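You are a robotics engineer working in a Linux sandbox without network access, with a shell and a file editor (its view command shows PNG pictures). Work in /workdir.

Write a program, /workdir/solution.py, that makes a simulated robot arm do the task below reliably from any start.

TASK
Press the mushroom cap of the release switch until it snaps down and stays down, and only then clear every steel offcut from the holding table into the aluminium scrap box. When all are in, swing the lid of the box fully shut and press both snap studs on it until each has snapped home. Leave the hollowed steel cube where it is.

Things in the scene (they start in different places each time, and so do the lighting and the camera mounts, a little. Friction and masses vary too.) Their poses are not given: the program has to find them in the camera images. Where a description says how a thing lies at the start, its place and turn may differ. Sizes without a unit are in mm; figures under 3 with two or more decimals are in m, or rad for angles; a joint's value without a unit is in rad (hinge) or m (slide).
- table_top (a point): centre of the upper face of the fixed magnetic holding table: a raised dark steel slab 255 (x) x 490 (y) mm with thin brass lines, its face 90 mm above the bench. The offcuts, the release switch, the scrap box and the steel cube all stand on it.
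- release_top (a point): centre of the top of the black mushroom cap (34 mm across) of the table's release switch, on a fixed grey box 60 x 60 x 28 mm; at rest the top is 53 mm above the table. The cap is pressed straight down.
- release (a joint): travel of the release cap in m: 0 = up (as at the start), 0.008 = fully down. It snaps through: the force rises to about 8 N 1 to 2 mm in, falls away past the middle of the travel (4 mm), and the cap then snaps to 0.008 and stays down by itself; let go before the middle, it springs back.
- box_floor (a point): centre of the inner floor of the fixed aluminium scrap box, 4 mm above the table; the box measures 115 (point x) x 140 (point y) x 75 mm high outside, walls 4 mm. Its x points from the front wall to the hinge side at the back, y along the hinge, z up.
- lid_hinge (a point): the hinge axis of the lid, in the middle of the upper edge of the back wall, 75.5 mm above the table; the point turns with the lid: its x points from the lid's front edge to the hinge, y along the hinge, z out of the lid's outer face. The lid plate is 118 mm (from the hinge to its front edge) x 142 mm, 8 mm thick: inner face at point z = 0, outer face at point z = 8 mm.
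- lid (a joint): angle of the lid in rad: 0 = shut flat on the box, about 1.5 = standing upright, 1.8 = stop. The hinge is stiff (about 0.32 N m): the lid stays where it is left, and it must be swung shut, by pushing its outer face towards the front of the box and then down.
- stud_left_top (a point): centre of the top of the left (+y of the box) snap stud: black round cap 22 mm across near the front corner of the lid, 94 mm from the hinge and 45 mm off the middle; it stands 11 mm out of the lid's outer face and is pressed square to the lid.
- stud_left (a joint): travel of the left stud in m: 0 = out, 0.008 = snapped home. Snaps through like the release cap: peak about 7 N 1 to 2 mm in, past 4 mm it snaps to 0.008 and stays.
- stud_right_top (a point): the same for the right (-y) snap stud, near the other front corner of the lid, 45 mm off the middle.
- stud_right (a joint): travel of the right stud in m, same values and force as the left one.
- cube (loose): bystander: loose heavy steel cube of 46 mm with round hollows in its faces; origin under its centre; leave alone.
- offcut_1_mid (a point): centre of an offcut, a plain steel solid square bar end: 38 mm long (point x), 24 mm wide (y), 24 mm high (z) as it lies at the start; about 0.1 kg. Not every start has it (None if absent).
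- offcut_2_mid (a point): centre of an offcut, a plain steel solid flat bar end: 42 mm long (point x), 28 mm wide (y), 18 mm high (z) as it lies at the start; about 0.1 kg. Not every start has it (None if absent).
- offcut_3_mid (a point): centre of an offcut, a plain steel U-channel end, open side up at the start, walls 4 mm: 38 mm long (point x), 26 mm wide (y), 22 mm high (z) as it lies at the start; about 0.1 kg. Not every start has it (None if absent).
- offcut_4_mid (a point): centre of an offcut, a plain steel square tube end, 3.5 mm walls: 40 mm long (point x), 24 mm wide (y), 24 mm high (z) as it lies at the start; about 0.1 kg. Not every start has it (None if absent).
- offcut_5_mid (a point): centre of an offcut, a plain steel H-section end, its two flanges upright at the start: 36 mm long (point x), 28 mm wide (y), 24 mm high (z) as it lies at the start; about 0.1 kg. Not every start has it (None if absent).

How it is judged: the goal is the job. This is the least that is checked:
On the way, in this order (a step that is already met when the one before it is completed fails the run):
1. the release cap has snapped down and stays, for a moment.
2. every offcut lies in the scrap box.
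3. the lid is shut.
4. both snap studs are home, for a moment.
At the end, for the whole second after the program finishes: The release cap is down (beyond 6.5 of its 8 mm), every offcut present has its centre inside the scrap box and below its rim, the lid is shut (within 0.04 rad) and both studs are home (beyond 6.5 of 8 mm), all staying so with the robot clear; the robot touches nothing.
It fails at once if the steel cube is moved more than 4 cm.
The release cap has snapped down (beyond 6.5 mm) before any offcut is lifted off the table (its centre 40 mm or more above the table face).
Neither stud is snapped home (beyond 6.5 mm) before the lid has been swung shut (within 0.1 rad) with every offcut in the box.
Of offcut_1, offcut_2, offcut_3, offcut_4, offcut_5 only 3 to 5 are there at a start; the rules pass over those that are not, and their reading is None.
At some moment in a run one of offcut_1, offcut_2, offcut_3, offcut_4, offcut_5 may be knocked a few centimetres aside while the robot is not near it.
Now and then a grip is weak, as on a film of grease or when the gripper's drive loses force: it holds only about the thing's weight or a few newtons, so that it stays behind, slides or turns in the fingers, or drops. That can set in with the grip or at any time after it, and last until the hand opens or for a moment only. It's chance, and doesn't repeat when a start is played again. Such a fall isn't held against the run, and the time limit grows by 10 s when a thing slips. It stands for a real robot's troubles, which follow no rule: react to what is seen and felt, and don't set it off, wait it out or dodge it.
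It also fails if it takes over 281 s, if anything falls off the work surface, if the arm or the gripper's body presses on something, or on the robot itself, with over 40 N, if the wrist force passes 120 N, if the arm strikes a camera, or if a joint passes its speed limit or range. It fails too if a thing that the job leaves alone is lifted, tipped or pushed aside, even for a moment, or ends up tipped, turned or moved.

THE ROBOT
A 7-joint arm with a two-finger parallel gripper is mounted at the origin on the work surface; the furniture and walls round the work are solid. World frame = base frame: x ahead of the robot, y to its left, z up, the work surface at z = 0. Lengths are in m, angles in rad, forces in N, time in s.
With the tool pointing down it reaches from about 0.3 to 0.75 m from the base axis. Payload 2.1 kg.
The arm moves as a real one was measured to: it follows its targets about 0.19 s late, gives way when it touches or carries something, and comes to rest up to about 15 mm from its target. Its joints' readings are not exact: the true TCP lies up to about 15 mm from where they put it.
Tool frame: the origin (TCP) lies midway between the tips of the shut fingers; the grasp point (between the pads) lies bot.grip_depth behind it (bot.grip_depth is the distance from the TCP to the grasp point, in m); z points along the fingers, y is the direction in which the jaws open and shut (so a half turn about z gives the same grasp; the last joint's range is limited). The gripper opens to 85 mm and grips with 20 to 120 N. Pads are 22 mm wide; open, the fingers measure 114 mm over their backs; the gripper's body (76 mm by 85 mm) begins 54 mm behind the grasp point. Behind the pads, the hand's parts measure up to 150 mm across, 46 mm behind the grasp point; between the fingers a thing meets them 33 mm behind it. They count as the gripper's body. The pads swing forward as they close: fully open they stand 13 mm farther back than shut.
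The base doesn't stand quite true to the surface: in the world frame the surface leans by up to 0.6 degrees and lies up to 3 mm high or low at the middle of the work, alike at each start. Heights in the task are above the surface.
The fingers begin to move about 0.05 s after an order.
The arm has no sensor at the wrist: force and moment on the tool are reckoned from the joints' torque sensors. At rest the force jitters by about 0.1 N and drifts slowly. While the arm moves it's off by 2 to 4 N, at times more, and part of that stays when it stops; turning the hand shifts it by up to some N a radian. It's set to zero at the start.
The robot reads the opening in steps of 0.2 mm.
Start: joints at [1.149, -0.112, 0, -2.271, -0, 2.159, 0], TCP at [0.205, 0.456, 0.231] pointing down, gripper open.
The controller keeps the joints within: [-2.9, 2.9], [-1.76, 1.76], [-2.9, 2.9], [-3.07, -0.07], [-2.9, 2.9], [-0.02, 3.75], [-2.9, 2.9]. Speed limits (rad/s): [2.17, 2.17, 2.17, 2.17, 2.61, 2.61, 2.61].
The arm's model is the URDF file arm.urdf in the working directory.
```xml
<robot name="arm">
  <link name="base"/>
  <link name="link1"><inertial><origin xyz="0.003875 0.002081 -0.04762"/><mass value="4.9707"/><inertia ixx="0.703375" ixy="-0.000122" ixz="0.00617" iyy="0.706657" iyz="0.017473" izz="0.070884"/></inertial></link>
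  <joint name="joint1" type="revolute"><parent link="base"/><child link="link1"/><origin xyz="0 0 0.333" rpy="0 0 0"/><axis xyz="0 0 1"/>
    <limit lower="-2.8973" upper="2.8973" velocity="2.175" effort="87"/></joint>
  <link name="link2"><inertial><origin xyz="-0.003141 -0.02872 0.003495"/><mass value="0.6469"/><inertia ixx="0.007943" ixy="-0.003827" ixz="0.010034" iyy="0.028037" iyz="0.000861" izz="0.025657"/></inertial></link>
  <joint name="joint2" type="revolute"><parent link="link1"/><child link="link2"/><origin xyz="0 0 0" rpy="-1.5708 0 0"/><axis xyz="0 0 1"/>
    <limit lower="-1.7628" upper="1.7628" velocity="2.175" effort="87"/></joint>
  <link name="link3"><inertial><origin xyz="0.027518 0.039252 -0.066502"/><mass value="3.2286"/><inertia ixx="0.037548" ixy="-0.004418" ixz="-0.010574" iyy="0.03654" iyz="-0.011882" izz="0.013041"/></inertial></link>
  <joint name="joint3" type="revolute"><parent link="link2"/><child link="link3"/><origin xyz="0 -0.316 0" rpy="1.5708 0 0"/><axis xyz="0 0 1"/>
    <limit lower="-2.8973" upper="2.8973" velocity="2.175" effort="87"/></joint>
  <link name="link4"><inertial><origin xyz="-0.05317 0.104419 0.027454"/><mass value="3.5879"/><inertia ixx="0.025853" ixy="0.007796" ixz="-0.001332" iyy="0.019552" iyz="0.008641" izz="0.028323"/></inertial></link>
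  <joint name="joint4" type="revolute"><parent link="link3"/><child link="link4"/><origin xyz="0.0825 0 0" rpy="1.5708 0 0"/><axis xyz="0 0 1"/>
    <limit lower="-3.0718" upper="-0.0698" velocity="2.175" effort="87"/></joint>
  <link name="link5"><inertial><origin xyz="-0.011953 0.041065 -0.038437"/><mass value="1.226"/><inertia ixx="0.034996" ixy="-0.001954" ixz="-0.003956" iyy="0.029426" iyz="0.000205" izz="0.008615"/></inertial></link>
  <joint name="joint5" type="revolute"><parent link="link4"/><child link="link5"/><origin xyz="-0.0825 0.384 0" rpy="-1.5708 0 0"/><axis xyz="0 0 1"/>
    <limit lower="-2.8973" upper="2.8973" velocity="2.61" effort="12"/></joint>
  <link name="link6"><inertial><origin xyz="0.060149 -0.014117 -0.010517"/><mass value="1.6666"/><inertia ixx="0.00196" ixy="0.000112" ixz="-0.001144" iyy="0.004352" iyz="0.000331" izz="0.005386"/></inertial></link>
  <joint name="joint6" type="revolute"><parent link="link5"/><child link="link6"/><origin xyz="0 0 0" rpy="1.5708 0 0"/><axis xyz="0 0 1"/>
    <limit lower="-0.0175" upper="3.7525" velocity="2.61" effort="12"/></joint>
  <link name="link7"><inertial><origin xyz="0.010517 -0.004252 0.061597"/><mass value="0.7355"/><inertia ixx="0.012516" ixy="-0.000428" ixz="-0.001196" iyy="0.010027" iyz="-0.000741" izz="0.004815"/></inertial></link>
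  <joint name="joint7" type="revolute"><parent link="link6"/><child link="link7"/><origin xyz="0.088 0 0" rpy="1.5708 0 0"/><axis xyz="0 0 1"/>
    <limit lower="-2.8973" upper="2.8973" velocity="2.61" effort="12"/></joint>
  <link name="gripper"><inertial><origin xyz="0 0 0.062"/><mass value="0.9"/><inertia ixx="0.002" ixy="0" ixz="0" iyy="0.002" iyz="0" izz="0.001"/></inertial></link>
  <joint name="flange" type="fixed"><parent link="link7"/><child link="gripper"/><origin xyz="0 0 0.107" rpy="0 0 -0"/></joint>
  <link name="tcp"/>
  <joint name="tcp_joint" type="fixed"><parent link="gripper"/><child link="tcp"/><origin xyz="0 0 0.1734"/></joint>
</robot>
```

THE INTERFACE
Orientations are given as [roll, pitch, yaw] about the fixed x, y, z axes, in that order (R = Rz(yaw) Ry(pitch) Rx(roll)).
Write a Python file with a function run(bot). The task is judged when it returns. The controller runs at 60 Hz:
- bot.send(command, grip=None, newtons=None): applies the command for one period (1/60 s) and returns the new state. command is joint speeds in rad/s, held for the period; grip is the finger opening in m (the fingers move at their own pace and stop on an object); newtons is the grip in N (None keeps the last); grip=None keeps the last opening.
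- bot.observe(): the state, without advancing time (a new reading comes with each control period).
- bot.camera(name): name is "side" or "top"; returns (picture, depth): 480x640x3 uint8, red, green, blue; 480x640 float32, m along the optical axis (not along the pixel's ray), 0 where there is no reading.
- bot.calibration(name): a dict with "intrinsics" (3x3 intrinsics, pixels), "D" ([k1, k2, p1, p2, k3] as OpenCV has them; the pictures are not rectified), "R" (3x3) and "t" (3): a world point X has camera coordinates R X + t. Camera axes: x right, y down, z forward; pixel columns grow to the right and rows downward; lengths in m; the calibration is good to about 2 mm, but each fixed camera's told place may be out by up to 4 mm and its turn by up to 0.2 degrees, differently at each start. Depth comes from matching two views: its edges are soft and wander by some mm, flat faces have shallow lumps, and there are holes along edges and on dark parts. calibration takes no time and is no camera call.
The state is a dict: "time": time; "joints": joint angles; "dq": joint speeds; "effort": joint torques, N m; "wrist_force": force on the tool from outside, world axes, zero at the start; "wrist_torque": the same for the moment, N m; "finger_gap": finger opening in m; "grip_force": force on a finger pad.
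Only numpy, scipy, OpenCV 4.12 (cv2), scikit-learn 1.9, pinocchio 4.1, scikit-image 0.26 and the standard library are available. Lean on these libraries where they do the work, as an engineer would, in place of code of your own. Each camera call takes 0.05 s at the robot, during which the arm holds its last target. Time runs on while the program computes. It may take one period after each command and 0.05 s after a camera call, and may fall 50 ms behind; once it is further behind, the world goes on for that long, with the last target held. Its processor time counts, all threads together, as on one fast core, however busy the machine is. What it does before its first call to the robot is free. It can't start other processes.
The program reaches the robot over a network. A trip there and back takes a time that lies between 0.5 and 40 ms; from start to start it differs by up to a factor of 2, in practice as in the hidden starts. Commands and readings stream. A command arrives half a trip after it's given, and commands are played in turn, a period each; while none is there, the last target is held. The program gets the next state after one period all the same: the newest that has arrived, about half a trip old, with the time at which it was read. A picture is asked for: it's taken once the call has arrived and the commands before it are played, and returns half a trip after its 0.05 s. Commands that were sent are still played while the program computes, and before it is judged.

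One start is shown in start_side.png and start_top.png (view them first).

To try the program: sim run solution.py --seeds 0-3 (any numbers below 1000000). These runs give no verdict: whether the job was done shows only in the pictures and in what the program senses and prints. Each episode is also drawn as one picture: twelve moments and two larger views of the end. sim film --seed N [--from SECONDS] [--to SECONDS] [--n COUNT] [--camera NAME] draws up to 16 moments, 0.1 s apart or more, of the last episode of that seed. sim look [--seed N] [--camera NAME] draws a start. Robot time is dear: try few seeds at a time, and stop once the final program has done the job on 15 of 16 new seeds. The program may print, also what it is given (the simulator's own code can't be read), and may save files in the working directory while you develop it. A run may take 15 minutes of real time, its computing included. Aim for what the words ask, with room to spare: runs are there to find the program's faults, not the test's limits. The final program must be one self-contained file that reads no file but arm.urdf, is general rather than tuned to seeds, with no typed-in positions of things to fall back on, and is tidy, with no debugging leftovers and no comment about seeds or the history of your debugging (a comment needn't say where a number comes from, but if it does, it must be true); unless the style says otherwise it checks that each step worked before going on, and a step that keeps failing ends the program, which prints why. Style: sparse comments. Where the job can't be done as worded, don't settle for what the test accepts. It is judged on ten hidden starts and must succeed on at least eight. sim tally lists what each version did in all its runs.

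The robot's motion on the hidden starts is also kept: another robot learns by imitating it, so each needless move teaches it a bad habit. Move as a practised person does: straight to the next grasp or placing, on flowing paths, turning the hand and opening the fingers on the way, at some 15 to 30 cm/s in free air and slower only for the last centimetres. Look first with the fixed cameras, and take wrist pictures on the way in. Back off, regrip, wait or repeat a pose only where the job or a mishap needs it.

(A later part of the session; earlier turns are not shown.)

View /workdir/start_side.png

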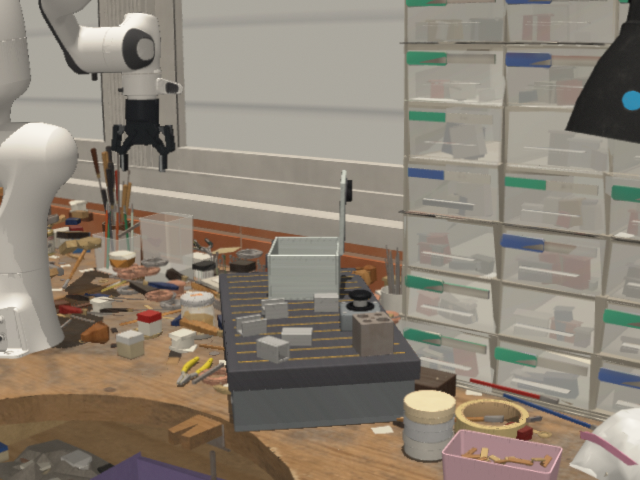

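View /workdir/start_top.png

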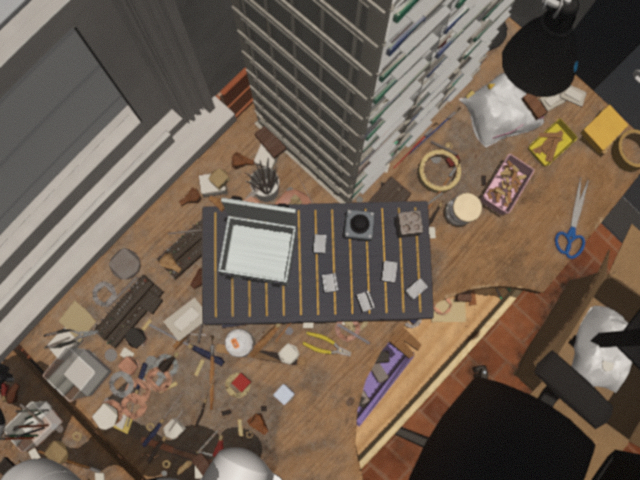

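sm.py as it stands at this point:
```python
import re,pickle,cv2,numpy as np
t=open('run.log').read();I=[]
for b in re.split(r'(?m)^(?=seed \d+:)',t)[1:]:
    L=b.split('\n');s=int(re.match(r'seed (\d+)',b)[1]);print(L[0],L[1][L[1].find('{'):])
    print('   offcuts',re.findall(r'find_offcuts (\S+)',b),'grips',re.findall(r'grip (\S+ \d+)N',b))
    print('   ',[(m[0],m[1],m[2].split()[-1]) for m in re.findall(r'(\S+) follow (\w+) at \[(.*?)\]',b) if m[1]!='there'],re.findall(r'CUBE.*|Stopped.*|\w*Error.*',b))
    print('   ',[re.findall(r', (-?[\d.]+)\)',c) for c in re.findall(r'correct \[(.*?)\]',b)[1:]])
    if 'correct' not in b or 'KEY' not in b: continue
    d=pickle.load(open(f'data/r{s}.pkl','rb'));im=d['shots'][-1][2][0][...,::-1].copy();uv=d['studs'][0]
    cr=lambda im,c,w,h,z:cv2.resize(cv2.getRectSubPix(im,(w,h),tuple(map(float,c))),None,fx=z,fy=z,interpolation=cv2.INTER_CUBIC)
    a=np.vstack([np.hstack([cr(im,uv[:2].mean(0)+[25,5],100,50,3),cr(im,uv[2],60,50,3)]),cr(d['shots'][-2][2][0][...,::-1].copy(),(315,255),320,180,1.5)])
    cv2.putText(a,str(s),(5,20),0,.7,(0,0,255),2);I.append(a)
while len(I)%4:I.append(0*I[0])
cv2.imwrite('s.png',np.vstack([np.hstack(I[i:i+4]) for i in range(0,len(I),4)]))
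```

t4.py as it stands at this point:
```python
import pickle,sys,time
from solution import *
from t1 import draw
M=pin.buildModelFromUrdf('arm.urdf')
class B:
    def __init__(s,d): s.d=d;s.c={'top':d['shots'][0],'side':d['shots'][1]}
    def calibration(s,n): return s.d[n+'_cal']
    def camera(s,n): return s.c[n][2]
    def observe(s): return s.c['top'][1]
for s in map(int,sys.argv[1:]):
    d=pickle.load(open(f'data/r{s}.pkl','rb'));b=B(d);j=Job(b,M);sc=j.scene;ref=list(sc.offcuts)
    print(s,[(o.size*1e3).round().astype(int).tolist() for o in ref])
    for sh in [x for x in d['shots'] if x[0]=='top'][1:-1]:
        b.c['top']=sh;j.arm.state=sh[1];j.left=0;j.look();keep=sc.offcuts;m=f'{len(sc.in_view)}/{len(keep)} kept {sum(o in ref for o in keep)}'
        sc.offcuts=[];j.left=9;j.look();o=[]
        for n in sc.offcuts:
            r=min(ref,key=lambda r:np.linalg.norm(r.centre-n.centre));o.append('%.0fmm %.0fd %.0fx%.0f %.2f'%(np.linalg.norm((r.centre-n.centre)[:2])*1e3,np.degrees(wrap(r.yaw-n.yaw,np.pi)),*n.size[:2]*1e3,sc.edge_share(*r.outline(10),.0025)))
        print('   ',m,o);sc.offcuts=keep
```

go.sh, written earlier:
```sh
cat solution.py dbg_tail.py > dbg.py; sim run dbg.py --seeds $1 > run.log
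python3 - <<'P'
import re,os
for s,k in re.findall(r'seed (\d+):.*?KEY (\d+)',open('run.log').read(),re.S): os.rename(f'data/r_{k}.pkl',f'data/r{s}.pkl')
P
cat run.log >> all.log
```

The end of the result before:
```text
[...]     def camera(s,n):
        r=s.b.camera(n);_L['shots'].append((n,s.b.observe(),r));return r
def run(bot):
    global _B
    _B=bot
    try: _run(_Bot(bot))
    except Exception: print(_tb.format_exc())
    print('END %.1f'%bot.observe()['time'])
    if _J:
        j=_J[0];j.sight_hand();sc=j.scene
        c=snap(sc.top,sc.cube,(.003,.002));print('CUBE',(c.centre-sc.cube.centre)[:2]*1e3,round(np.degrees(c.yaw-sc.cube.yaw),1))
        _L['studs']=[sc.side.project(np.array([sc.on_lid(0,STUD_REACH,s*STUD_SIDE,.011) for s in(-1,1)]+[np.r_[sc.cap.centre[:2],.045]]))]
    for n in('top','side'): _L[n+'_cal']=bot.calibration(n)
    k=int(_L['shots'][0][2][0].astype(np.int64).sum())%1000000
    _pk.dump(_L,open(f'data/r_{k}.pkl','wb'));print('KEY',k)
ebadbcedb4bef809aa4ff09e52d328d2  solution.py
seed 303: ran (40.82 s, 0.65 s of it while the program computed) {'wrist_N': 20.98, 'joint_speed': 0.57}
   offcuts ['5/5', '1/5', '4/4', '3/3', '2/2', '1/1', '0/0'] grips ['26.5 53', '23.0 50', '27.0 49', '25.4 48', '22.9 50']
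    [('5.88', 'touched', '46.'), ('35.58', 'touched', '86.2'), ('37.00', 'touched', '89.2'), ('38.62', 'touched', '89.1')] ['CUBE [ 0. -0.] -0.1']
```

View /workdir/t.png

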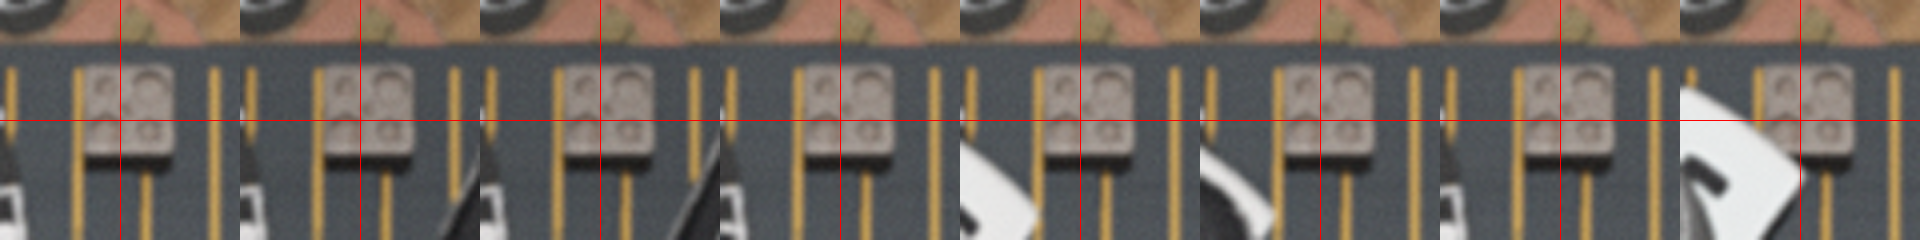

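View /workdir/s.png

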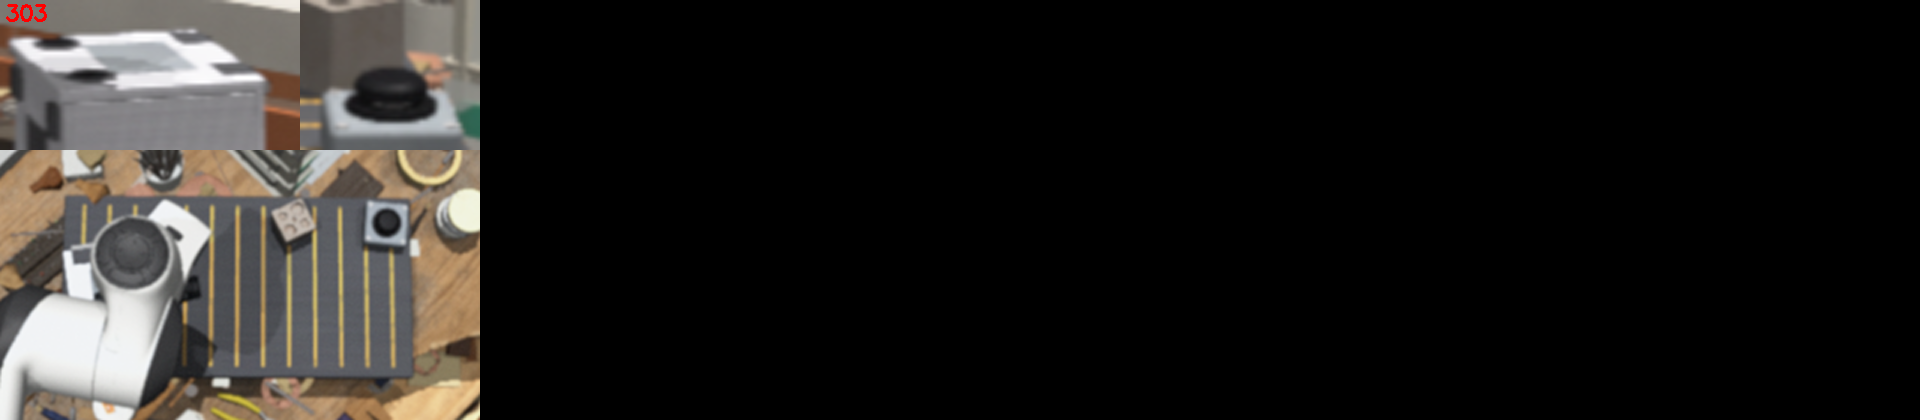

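```bash
cd /workdir && bash go.sh 500-507; cp run.log run500.log; python3 sm.py | grep -v "^    \[\["
```

View /workdir/s.png

```text
seed 500: ran (35.24 s, 0.89 s of it while the program computed) {'wrist_N': 21.06, 'joint_speed': 0.49}
   offcuts ['4/4', '0/4', '3/3', '2/2', '1/1', '0/0'] grips ['22.9 52', '24.8 51', '27.7 48', '23.4 47']
    [('6.05', 'touched', '46.'), ('29.79', 'touched', '84.7'), ('31.29', 'touched', '87.8'), ('32.98', 'touched', '87.6')] ['CUBE [ 4.6 -5.7] 1.3']
seed 501: ran (41.58 s, 0.97 s of it while the program computed) {'wrist_N': 22.89, 'joint_speed': 0.56}
   offcuts ['5/5', '2/5', '4/4', '3/3', '2/2', '1/1', '0/0'] grips ['22.9 52', '22.9 52', '27.0 51', '26.6 52', '24.8 50']
    [('5.64', 'touched', '46.5'), ('36.08', 'touched', '83.6'), ('37.65', 'touched', '86.4'), ('39.38', 'touched', '86.4')] ['CUBE [-0.1  0.1] -0.1']
seed 502: ran (46.28 s, 0.73 s of it while the program computed) {'wrist_N': 21.1, 'joint_speed': 0.59}
   offcuts ['5/5', '1/5', '4/4', '4/4', '3/3', '2/2', '1/1', '0/0'] grips ['22.7 52', '27.0 49', '27.0 49', '24.7 52', '23.0 51', '26.6 52']
    [('5.83', 'touched', '45.1'), ('14.51', 'lost', '81.4'), ('26.56', 'touched', '33.7'), ('40.87', 'touched', '84.9'), ('42.37', 'touched', '87.8'), ('44.03', 'touched', '88.2')] ['CUBE [-0. -0.] -0.2']
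seed 503: ran (31.25 s, 0.9 s of it while the program computed) {'wrist_N': 21.06, 'joint_speed': 0.69}
   offcuts ['3/3', '1/3', '2/2', '1/1', '0/0'] grips ['24.8 51', '26.6 53', '23.0 48']
    [('6.13', 'touched', '46.3'), ('25.74', 'touched', '84.1'), ('27.27', 'touched', '86.7'), ('28.99', 'touched', '87.1')] ['CUBE [-0.   0.9] 2.2']
seed 504: ran (29.77 s, 0.46 s of it while the program computed) {'wrist_N': 20.89, 'joint_speed': 0.56}
   offcuts ['3/3', '0/3', '2/2', '1/1', '0/0'] grips ['22.9 52', '26.8 51', '22.9 52']
    [('5.82', 'touched', '46.1'), ('24.27', 'touched', '83.4'), ('25.83', 'touched', '85.9'), ('27.57', 'touched', '86.1')] ['CUBE [-0.1 -0.1] -0.2']
seed 505: ran (36.49 s, 0.46 s of it while the program computed) {'wrist_N': 21.01, 'joint_speed': 0.56}
   offcuts ['4/4', '1/4', '3/3', '2/2', '1/1', '0/0'] grips ['24.8 51', '23.0 50', '27.0 50', '26.6 52']
    [('5.72', 'touched', '46.'), ('27.19', 'touched', '32.1'), ('30.99', 'touched', '84.2'), ('32.52', 'touched', '87.1'), ('34.23', 'touched', '86.5')] ['CUBE [0.2 0.5] 0.7']
seed 506: ran (35.33 s, 0.46 s of it while the program computed) {'wrist_N': 22.48, 'joint_speed': 0.56}
   offcuts ['4/4', '3/4', '3/3', '2/2', '1/1', '0/0'] grips ['22.9 52', '23.0 50', '24.8 51', '27.9 48']
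    [('5.37', 'touched', '44.3'), ('29.91', 'touched', '84.2'), ('31.43', 'touched', '87.'), ('33.12', 'touched', '86.9')] ['CUBE [ 0. -0.] 0.2']
seed 507: ran (29.09 s, 0.61 s of it while the program computed) {'wrist_N': 22.29, 'joint_speed': 0.46}
   offcuts ['3/3', '1/3', '2/2', '1/1', '0/0'] grips ['26.6 53', '24.8 51', '24.5 47']
    [('5.44', 'touched', '45.6'), ('23.69', 'touched', '84.5'), ('25.21', 'touched', '87.4'), ('26.89', 'touched', '86.9')] ['CUBE [ 0. -0.] 0.0']
```

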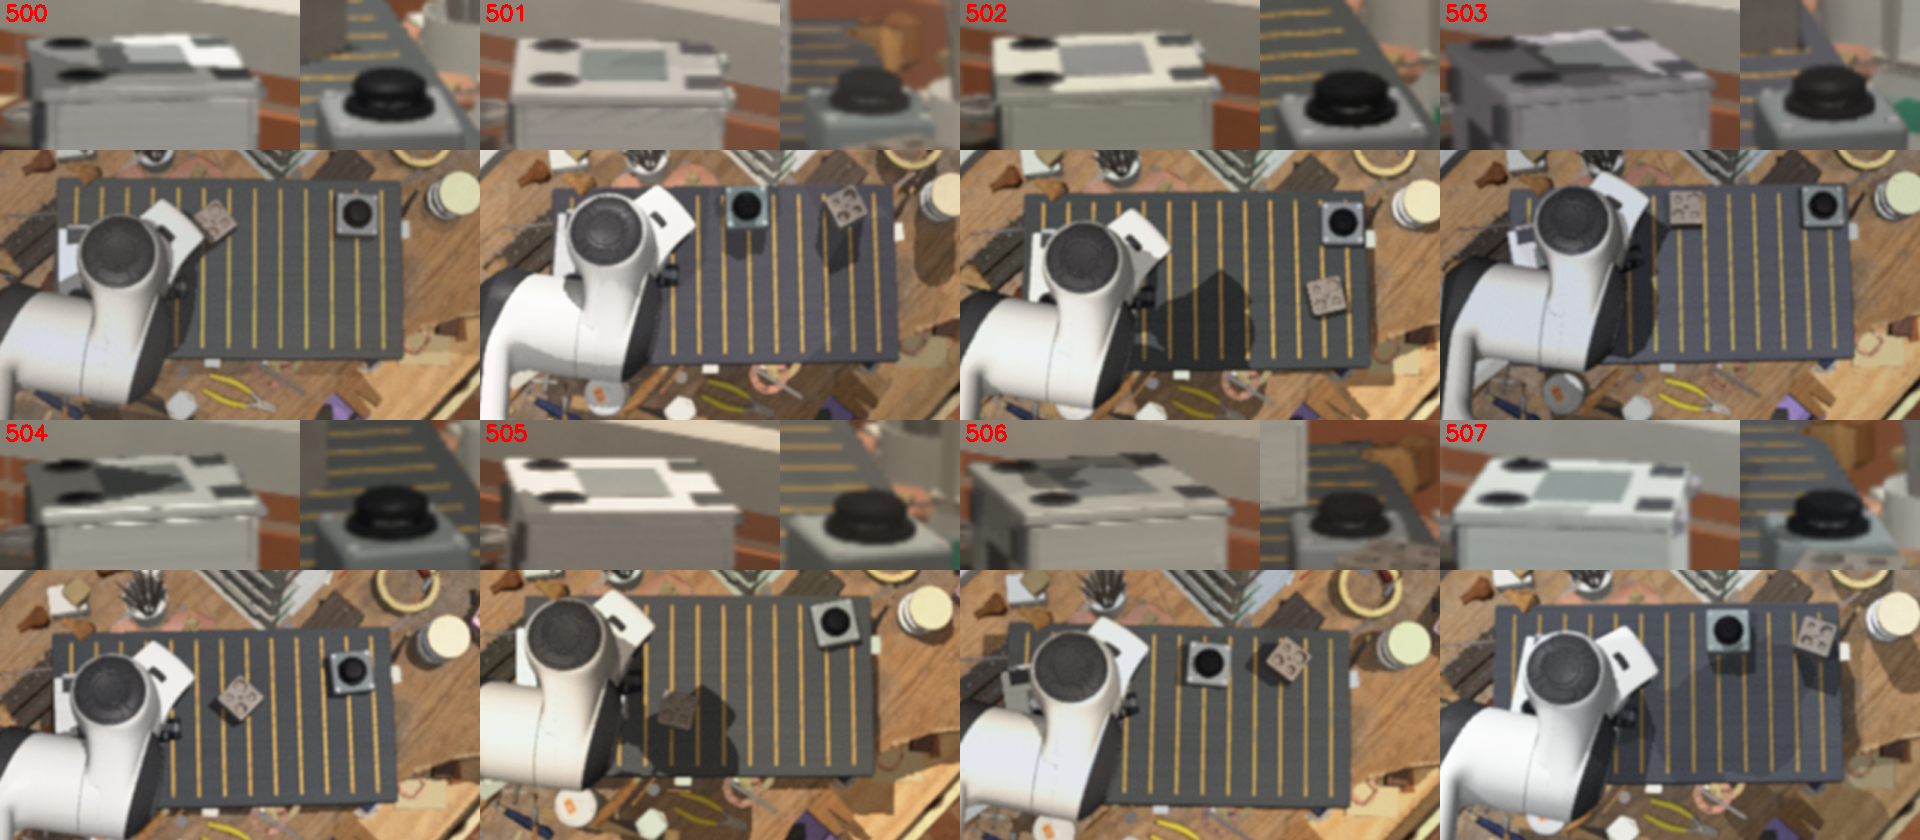

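```bash
cd /workdir && python3 - <<'E'
import pickle,sys,cv2,numpy as np
import t4,solution as S
R=[];F=[]
for s in range(500,508):
    d=pickle.load(open(f'data/r{s}.pkl','rb'));T=[x[2][0][...,::-1].copy() for x in d['shots'] if x[0]=='top']
    F.append(cv2.resize(cv2.getRectSubPix(T[0],(320,180),(315,255)),None,fx=1.5,fy=1.5,interpolation=cv2.INTER_CUBIC))
    if s in(500,503):
        sc=S.Scene(t4.B(d));uv=sc.top.project(sc.cube.centre)
        for im in (T[0],T[-3],T[-2],T[-1]):
            i=cv2.resize(cv2.getRectSubPix(im,(60,60),tuple(map(float,uv))),None,fx=4,fy=4,interpolation=cv2.INTER_CUBIC);cv2.drawMarker(i,(120,120),(0,0,255),0,240,1);R.append(i)
cv2.imwrite('t.png',np.vstack([np.hstack(R),np.hstack(F[:4]),np.hstack(F[4:])]))
E
sim run solution.py --seeds 508-515
```

View /workdir/t.png

```text
seed 508: ran (30.62 s, 0.18 s of it while the program computed)
  peaks (forces smoothed over 0.04 s; joint_speed as a share of its limit): {'wrist_N': 21.01, 'joint_speed': 0.56}
seed 509: ran (34.92 s, 0.38 s of it while the program computed)
  peaks (forces smoothed over 0.04 s; joint_speed as a share of its limit): {'wrist_N': 21.22, 'joint_speed': 0.56}
seed 510: ran (34.35 s, 0.32 s of it while the program computed)
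  peaks (forces smoothed over 0.04 s; joint_speed as a share of its limit): {'wrist_N': 22.74, 'joint_speed': 0.56}
seed 511: ran (40.03 s, 0.4 s of it while the program computed)
  peaks (forces smoothed over 0.04 s; joint_speed as a share of its limit): {'wrist_N': 23.06, 'joint_speed': 0.55}
seed 512: ran (35.69 s, 0.24 s of it while the program computed)
  peaks (forces smoothed over 0.04 s; joint_speed as a share of its limit): {'wrist_N': 22.87, 'joint_speed': 0.55}
seed 513: ran (48.9 s, 0.55 s of it while the program computed)
  peaks (forces smoothed over 0.04 s; joint_speed as a share of its limit): {'wrist_N': 20.86, 'joint_speed': 0.55}
seed 514: ran (29.49 s, 0.3 s of it while the program computed)
  peaks (forces smoothed over 0.04 s; joint_speed as a share of its limit): {'wrist_N': 22.97, 'joint_speed': 0.56}
seed 515: ran (30.66 s, 0.45 s of it while the program computed)
  peaks (forces smoothed over 0.04 s; joint_speed as a share of its limit): {'wrist_N': 21.1, 'joint_speed': 0.55}
seed 508 drawn, picture: /workdir/pics/film_92_508.png
seed 509 drawn, picture: /workdir/pics/film_92_509.png
seed 510 drawn, picture: /workdir/pics/film_92_510.png
seed 511 drawn, picture: /workdir/pics/film_92_511.png
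seed 512 drawn, picture: /workdir/pics/film_92_512.png
seed 513 drawn, picture: /workdir/pics/film_92_513.png
seed 514 drawn, picture: /workdir/pics/film_92_514.png
seed 515 drawn, picture: /workdir/pics/film_92_515.png
8 run
```

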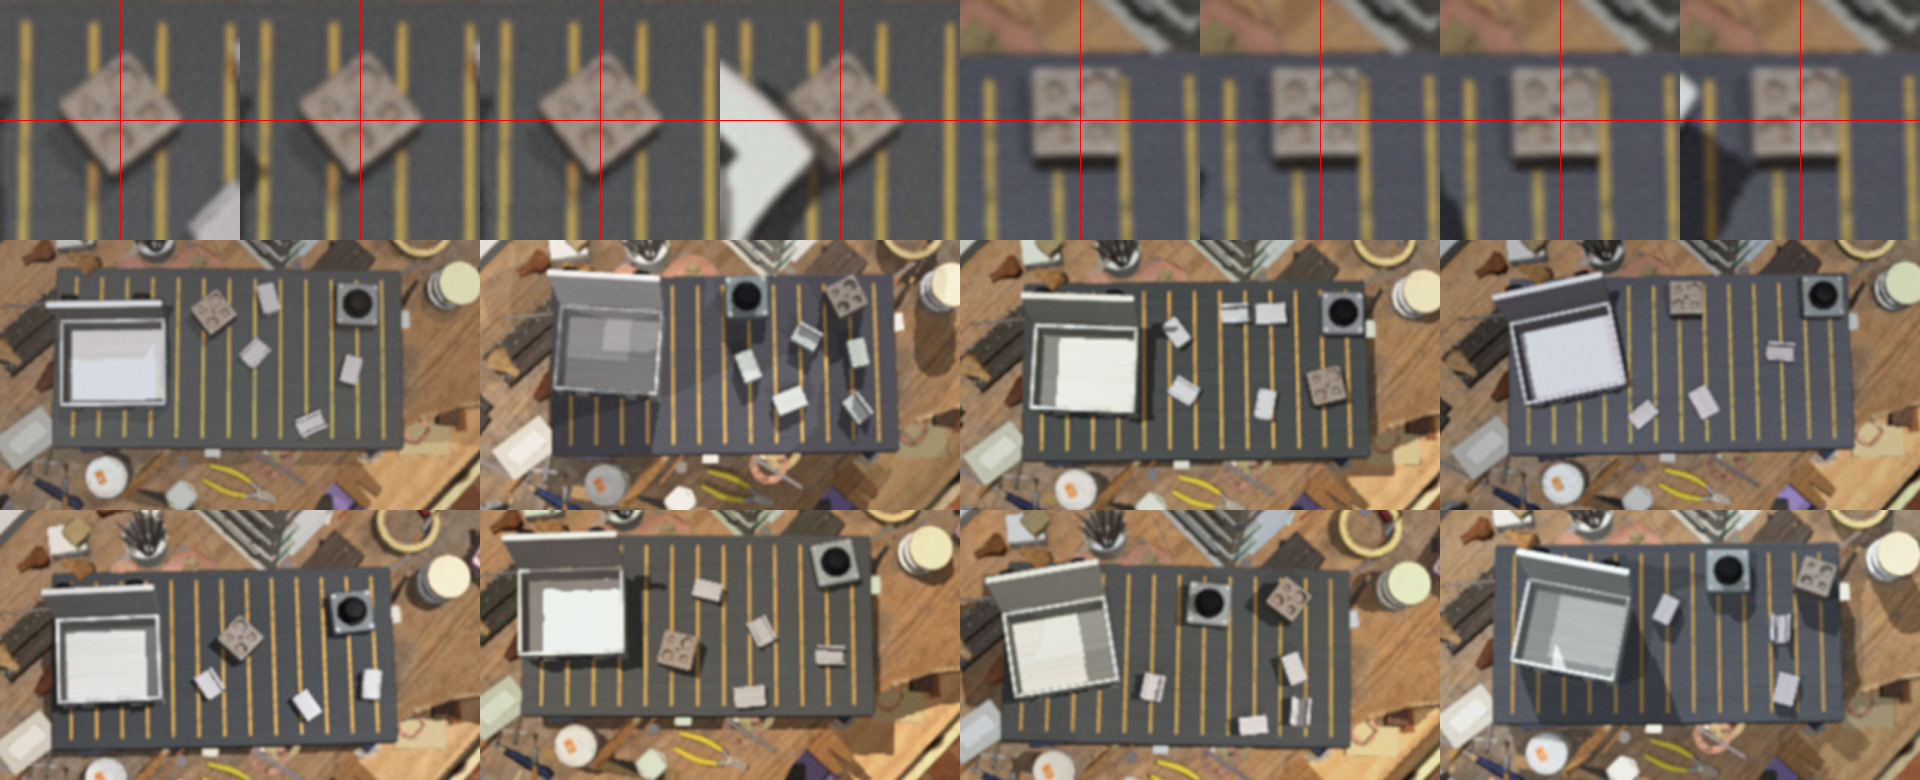

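View /workdir/pics/film_92_513.png

```bash
cd /workdir && python3 -c "
import cv2;print(cv2.imread('pics/film_92_513.png').shape)"; sim tally | tail -15
```

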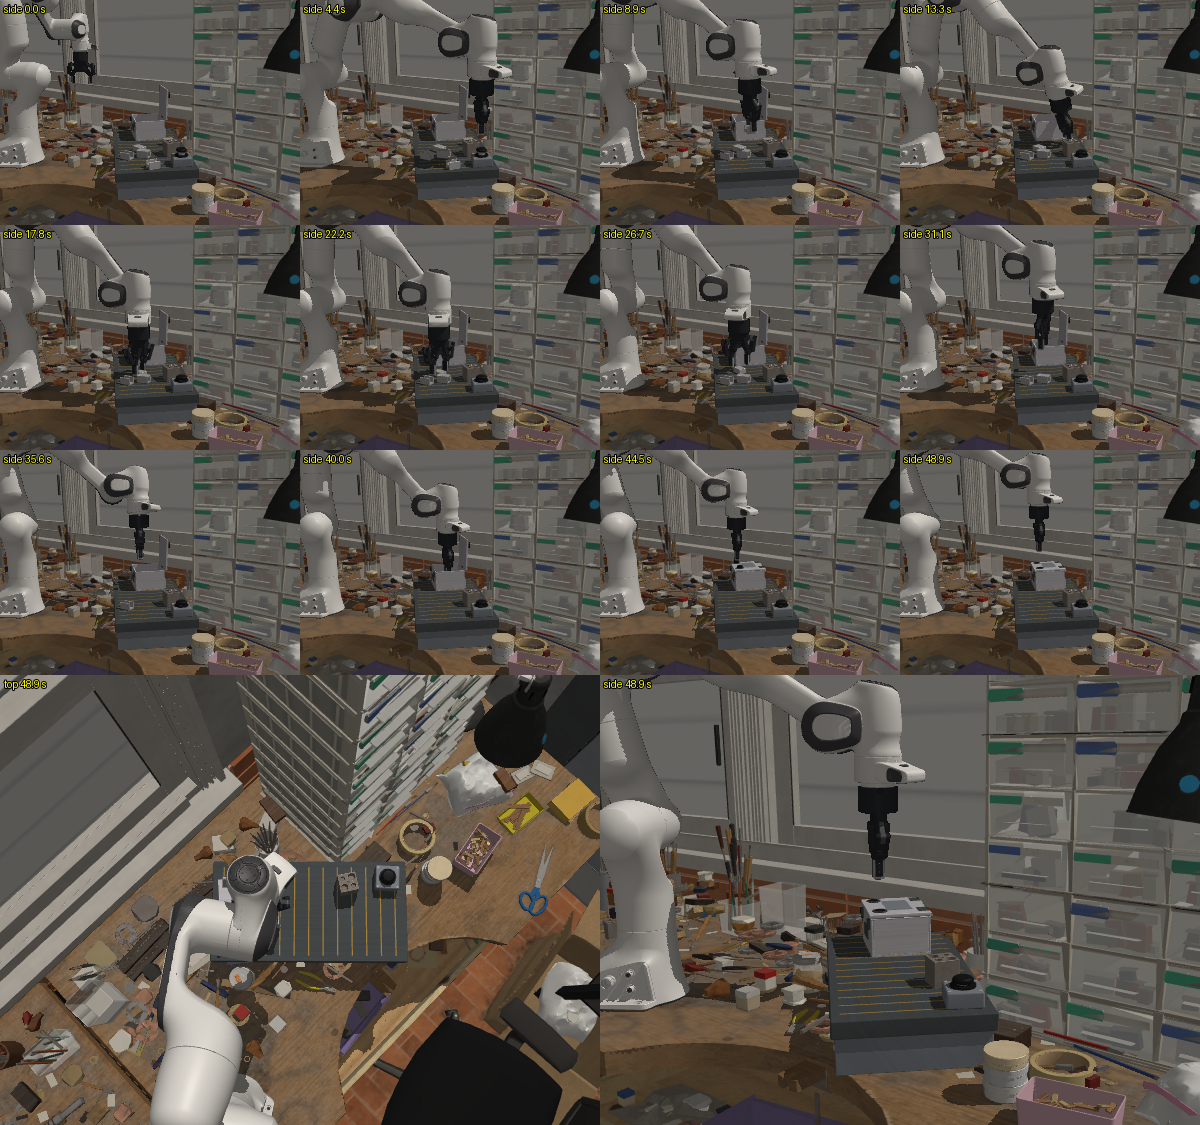

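```text
(1125, 1200, 3)
versions 1-6: 21 runs
version 7, dbg.py: 8 runs, on seeds 2-9; peak wrist force 22 N, highest fall 11 mm, largest shift of a thing to be left alone 0 mm
version 8, dbg.py: 6 runs, on seeds 10-15; peak wrist force 184 N, highest fall 82 mm, largest shift of a thing to be left alone 12 mm
version 9, dbg.py: 4 runs, on seeds 11-14; peak wrist force 23 N, highest fall 91 mm, largest shift of a thing to be left alone 2 mm
version 10, dbg.py: 1 runs, on seeds 10; peak wrist force 21 N, highest fall 67 mm, largest shift of a thing to be left alone 0 mm
version 11, dbg.py: 1 runs, on seeds 10; peak wrist force 21 N, highest fall 42 mm, largest shift of a thing to be left alone 0 mm
version 12, dbg.py: 8 runs, on seeds 100-107; peak wrist force 25 N, highest fall 48 mm, largest shift of a thing to be left alone 0 mm
version 13, dbg.py: 8 runs, on seeds 200-207; peak wrist force 23 N, highest fall 9 mm, largest shift of a thing to be left alone 0 mm
version 14, dbg.py: 1 runs, on seeds 200; peak wrist force 22 N, highest fall 9 mm, largest shift of a thing to be left alone 0 mm
version 15, dbg.py: 8 runs, on seeds 300-307; peak wrist force 23 N, highest fall 13 mm, largest shift of a thing to be left alone 0 mm
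version 16, dbg.py: 9 runs, on seeds 303,400-407; peak wrist force 24 N, highest fall 14 mm, largest shift of a thing to be left alone 0 mm
version 17, dbg.py: 9 runs, on seeds 303,500-507; peak wrist force 23 N, highest fall 9 mm, largest shift of a thing to be left alone 0 mm
version 18, solution.py as it stands: 8 runs, on seeds 508-515; peak wrist force 23 N, highest fall 14 mm, largest shift of a thing to be left alone 0 mm
```

```bash
cd /workdir && python3 - <<'E'
import cv2,numpy as np
I=[]
for s in range(508,516):
    f=cv2.imread(f'pics/film_92_{s}.png')
    a=cv2.resize(f[865:1045,790:1030],(480,360),interpolation=cv2.INTER_CUBIC);b=cv2.resize(f[835:985,190:430],(480,300),interpolation=cv2.INTER_CUBIC)
    a=cv2.convertScaleAbs(np.vstack([a,b]),alpha=1.5);cv2.putText(a,str(s),(5,20),0,.7,(0,0,255),2);I.append(a)
cv2.imwrite('s.png',np.vstack([np.hstack(I[:4]),np.hstack(I[4:])]))
E
sim film --seed 513 --from 16 --to 31 --n 16 --camera top
```

View /workdir/s.png

```text
picture: /workdir/pics/part_4_513.png
```

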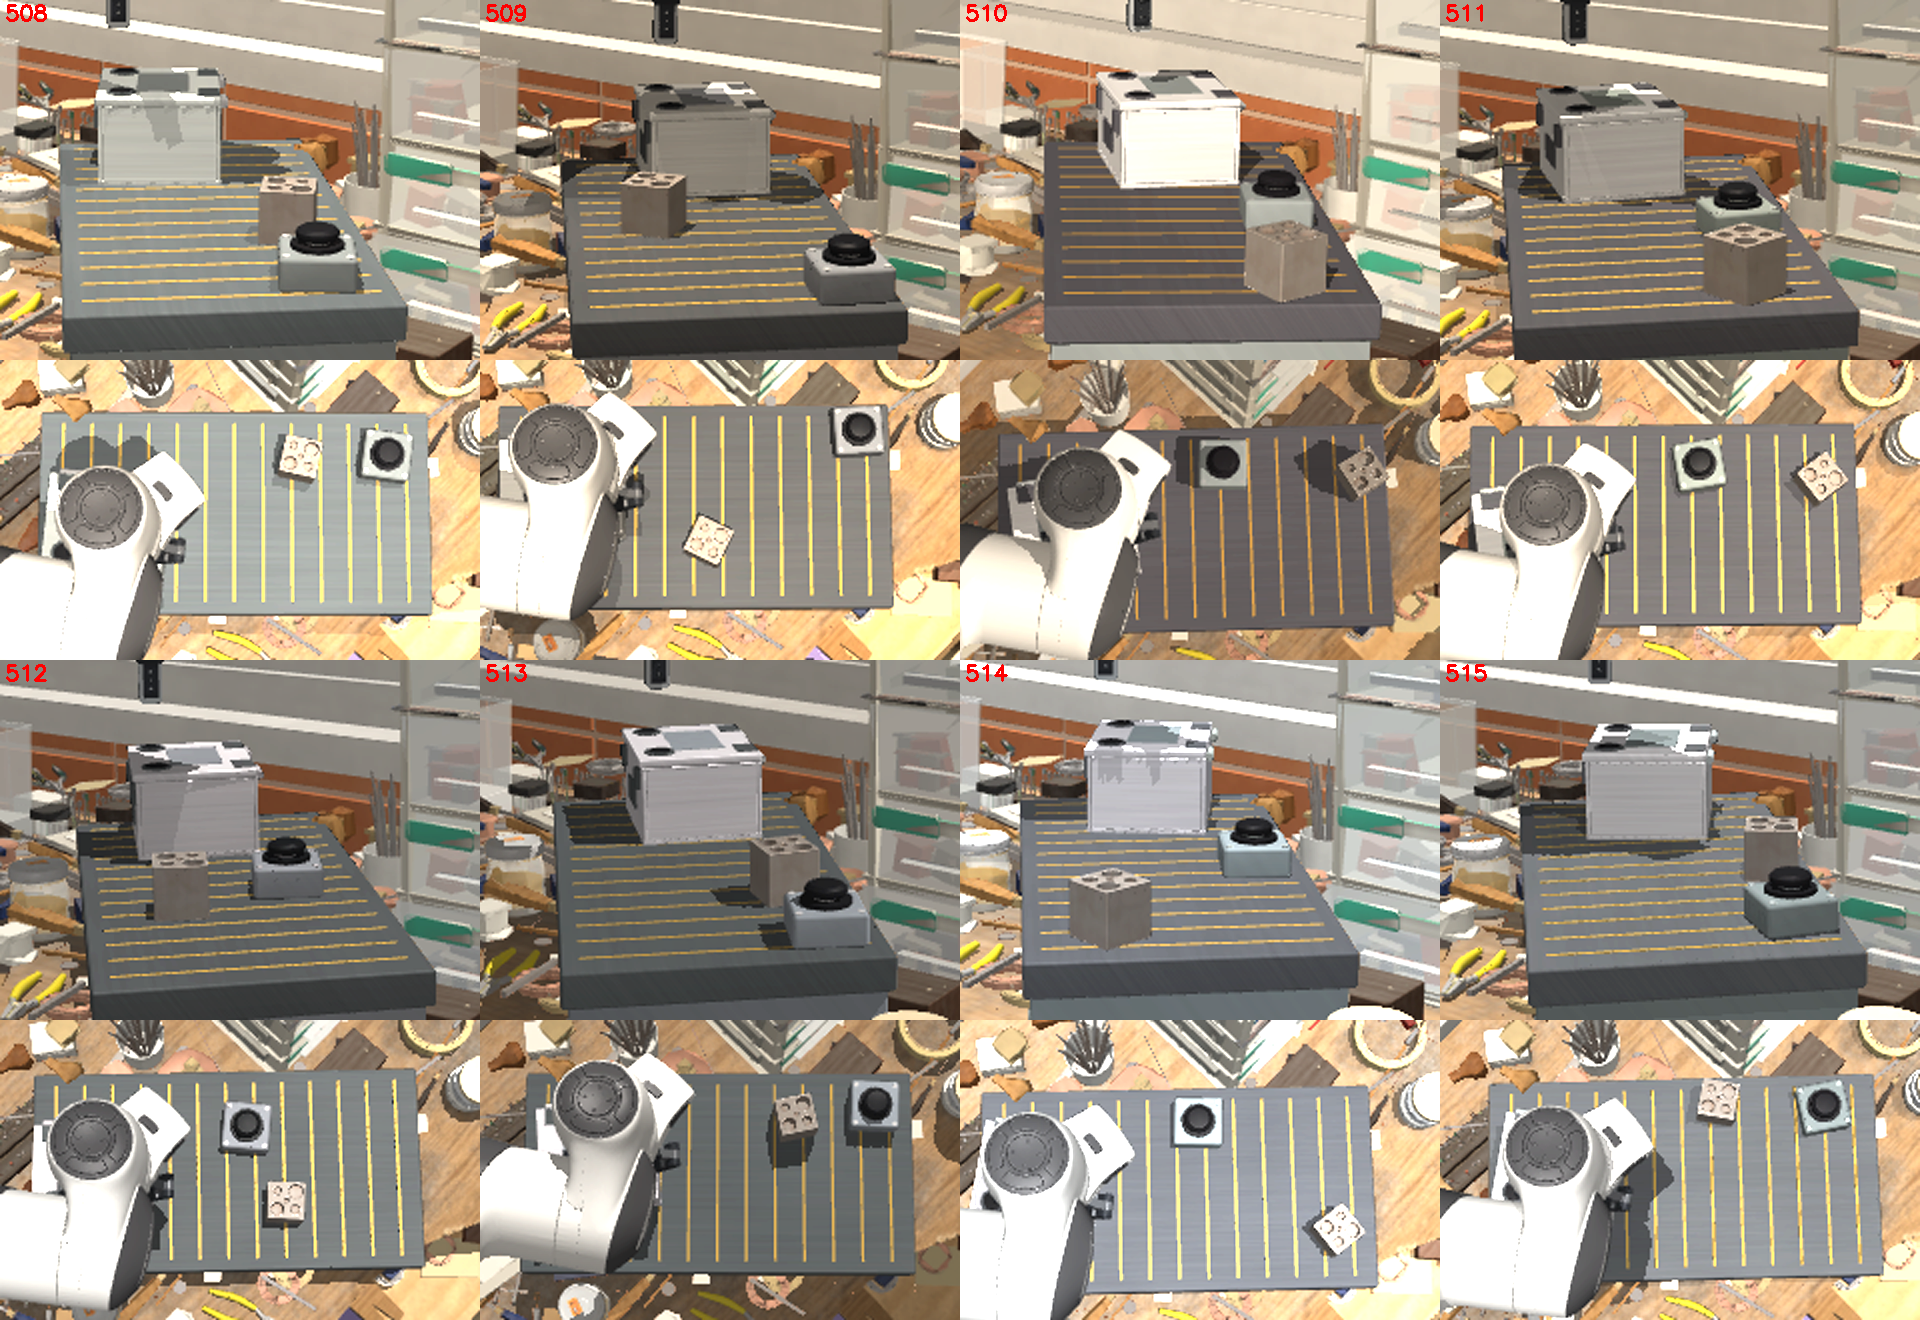

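View /workdir/pics/part_4_513.png

```bash
cd /workdir && md5sum solution.py; grep -n "print(\|open(\|seed\|pickle" solution.py; grep -n "#" solution.py; wc -l solution.py
```

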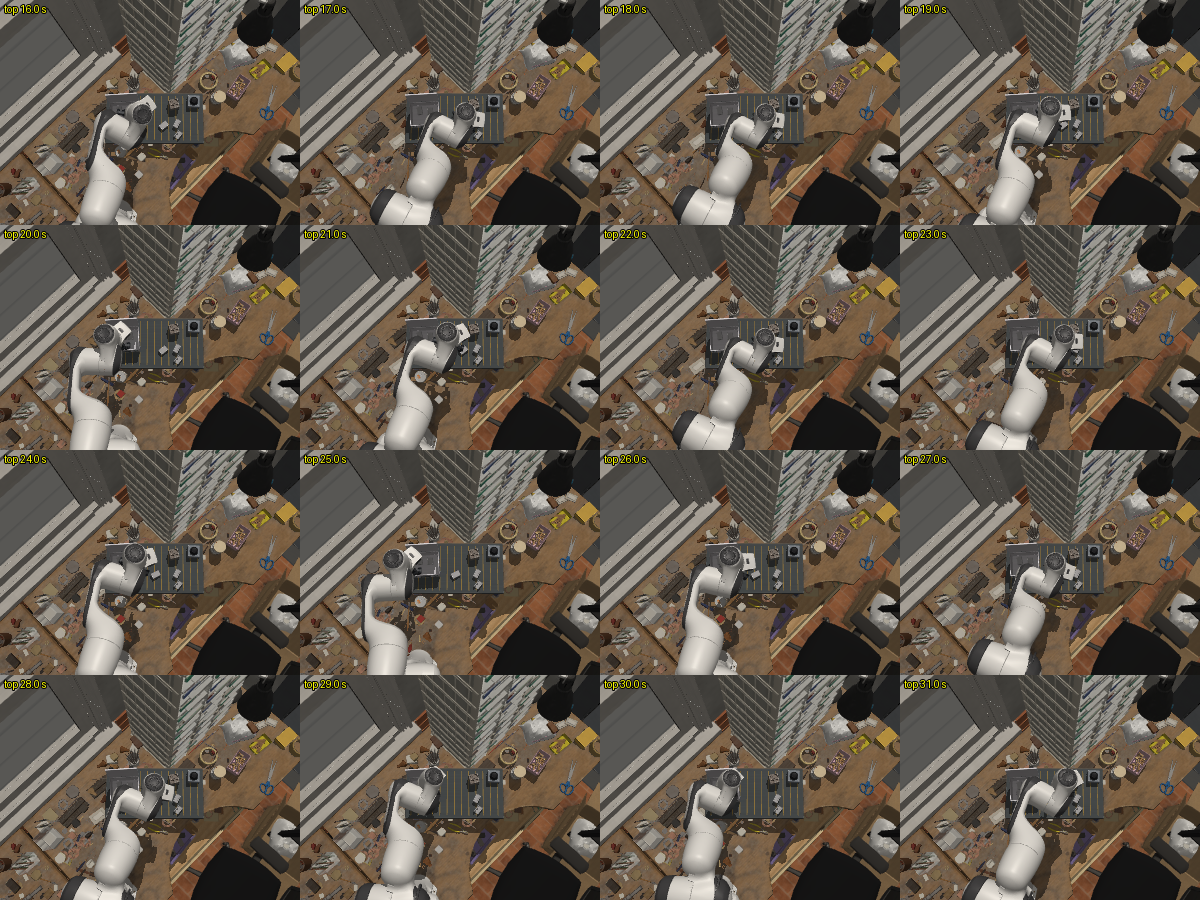

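```text
ebadbcedb4bef809aa4ff09e52d328d2  solution.py
1150:        print(f"Stopped: {failure}")
24:OFFCUT = (0.039, 0.026, 0.022)  # typical size
27:# Marks on the hand: radius and distance behind the TCP.
34:OVERTRAVEL = 0.035  # a push is aimed this far beyond its end, as the arm gives way
37:# Where the offcuts are let go, in turn: x and y from the middle of the box, height of the underside.
325:        matt = cv2.morphologyEx(self.top.picture.mean(-1), cv2.MORPH_OPEN, disc(5))  # without highlights
496:# A hand pose is [x, y, z, yaw, lean x, lean y]: the TCP, the turn about the vertical,
497:# and the rotation vector that then tips the hand.
595:    # The servo's model, fitted to recorded motion of the arm.
617:        # Errors of the joint readings and of the base's place, estimated from sightings of the hand.
688:        # A shortfall in height is answered by a purely vertical force, so pressing does not skid.
879:        # Detours lead towards the robot if that will do, else upwards or away from the box.
980:        pending = [o for o in scene.offcuts if abs(o.bottom) > 0.01] or scene.offcuts  # strays come first
1150 solution.py
```

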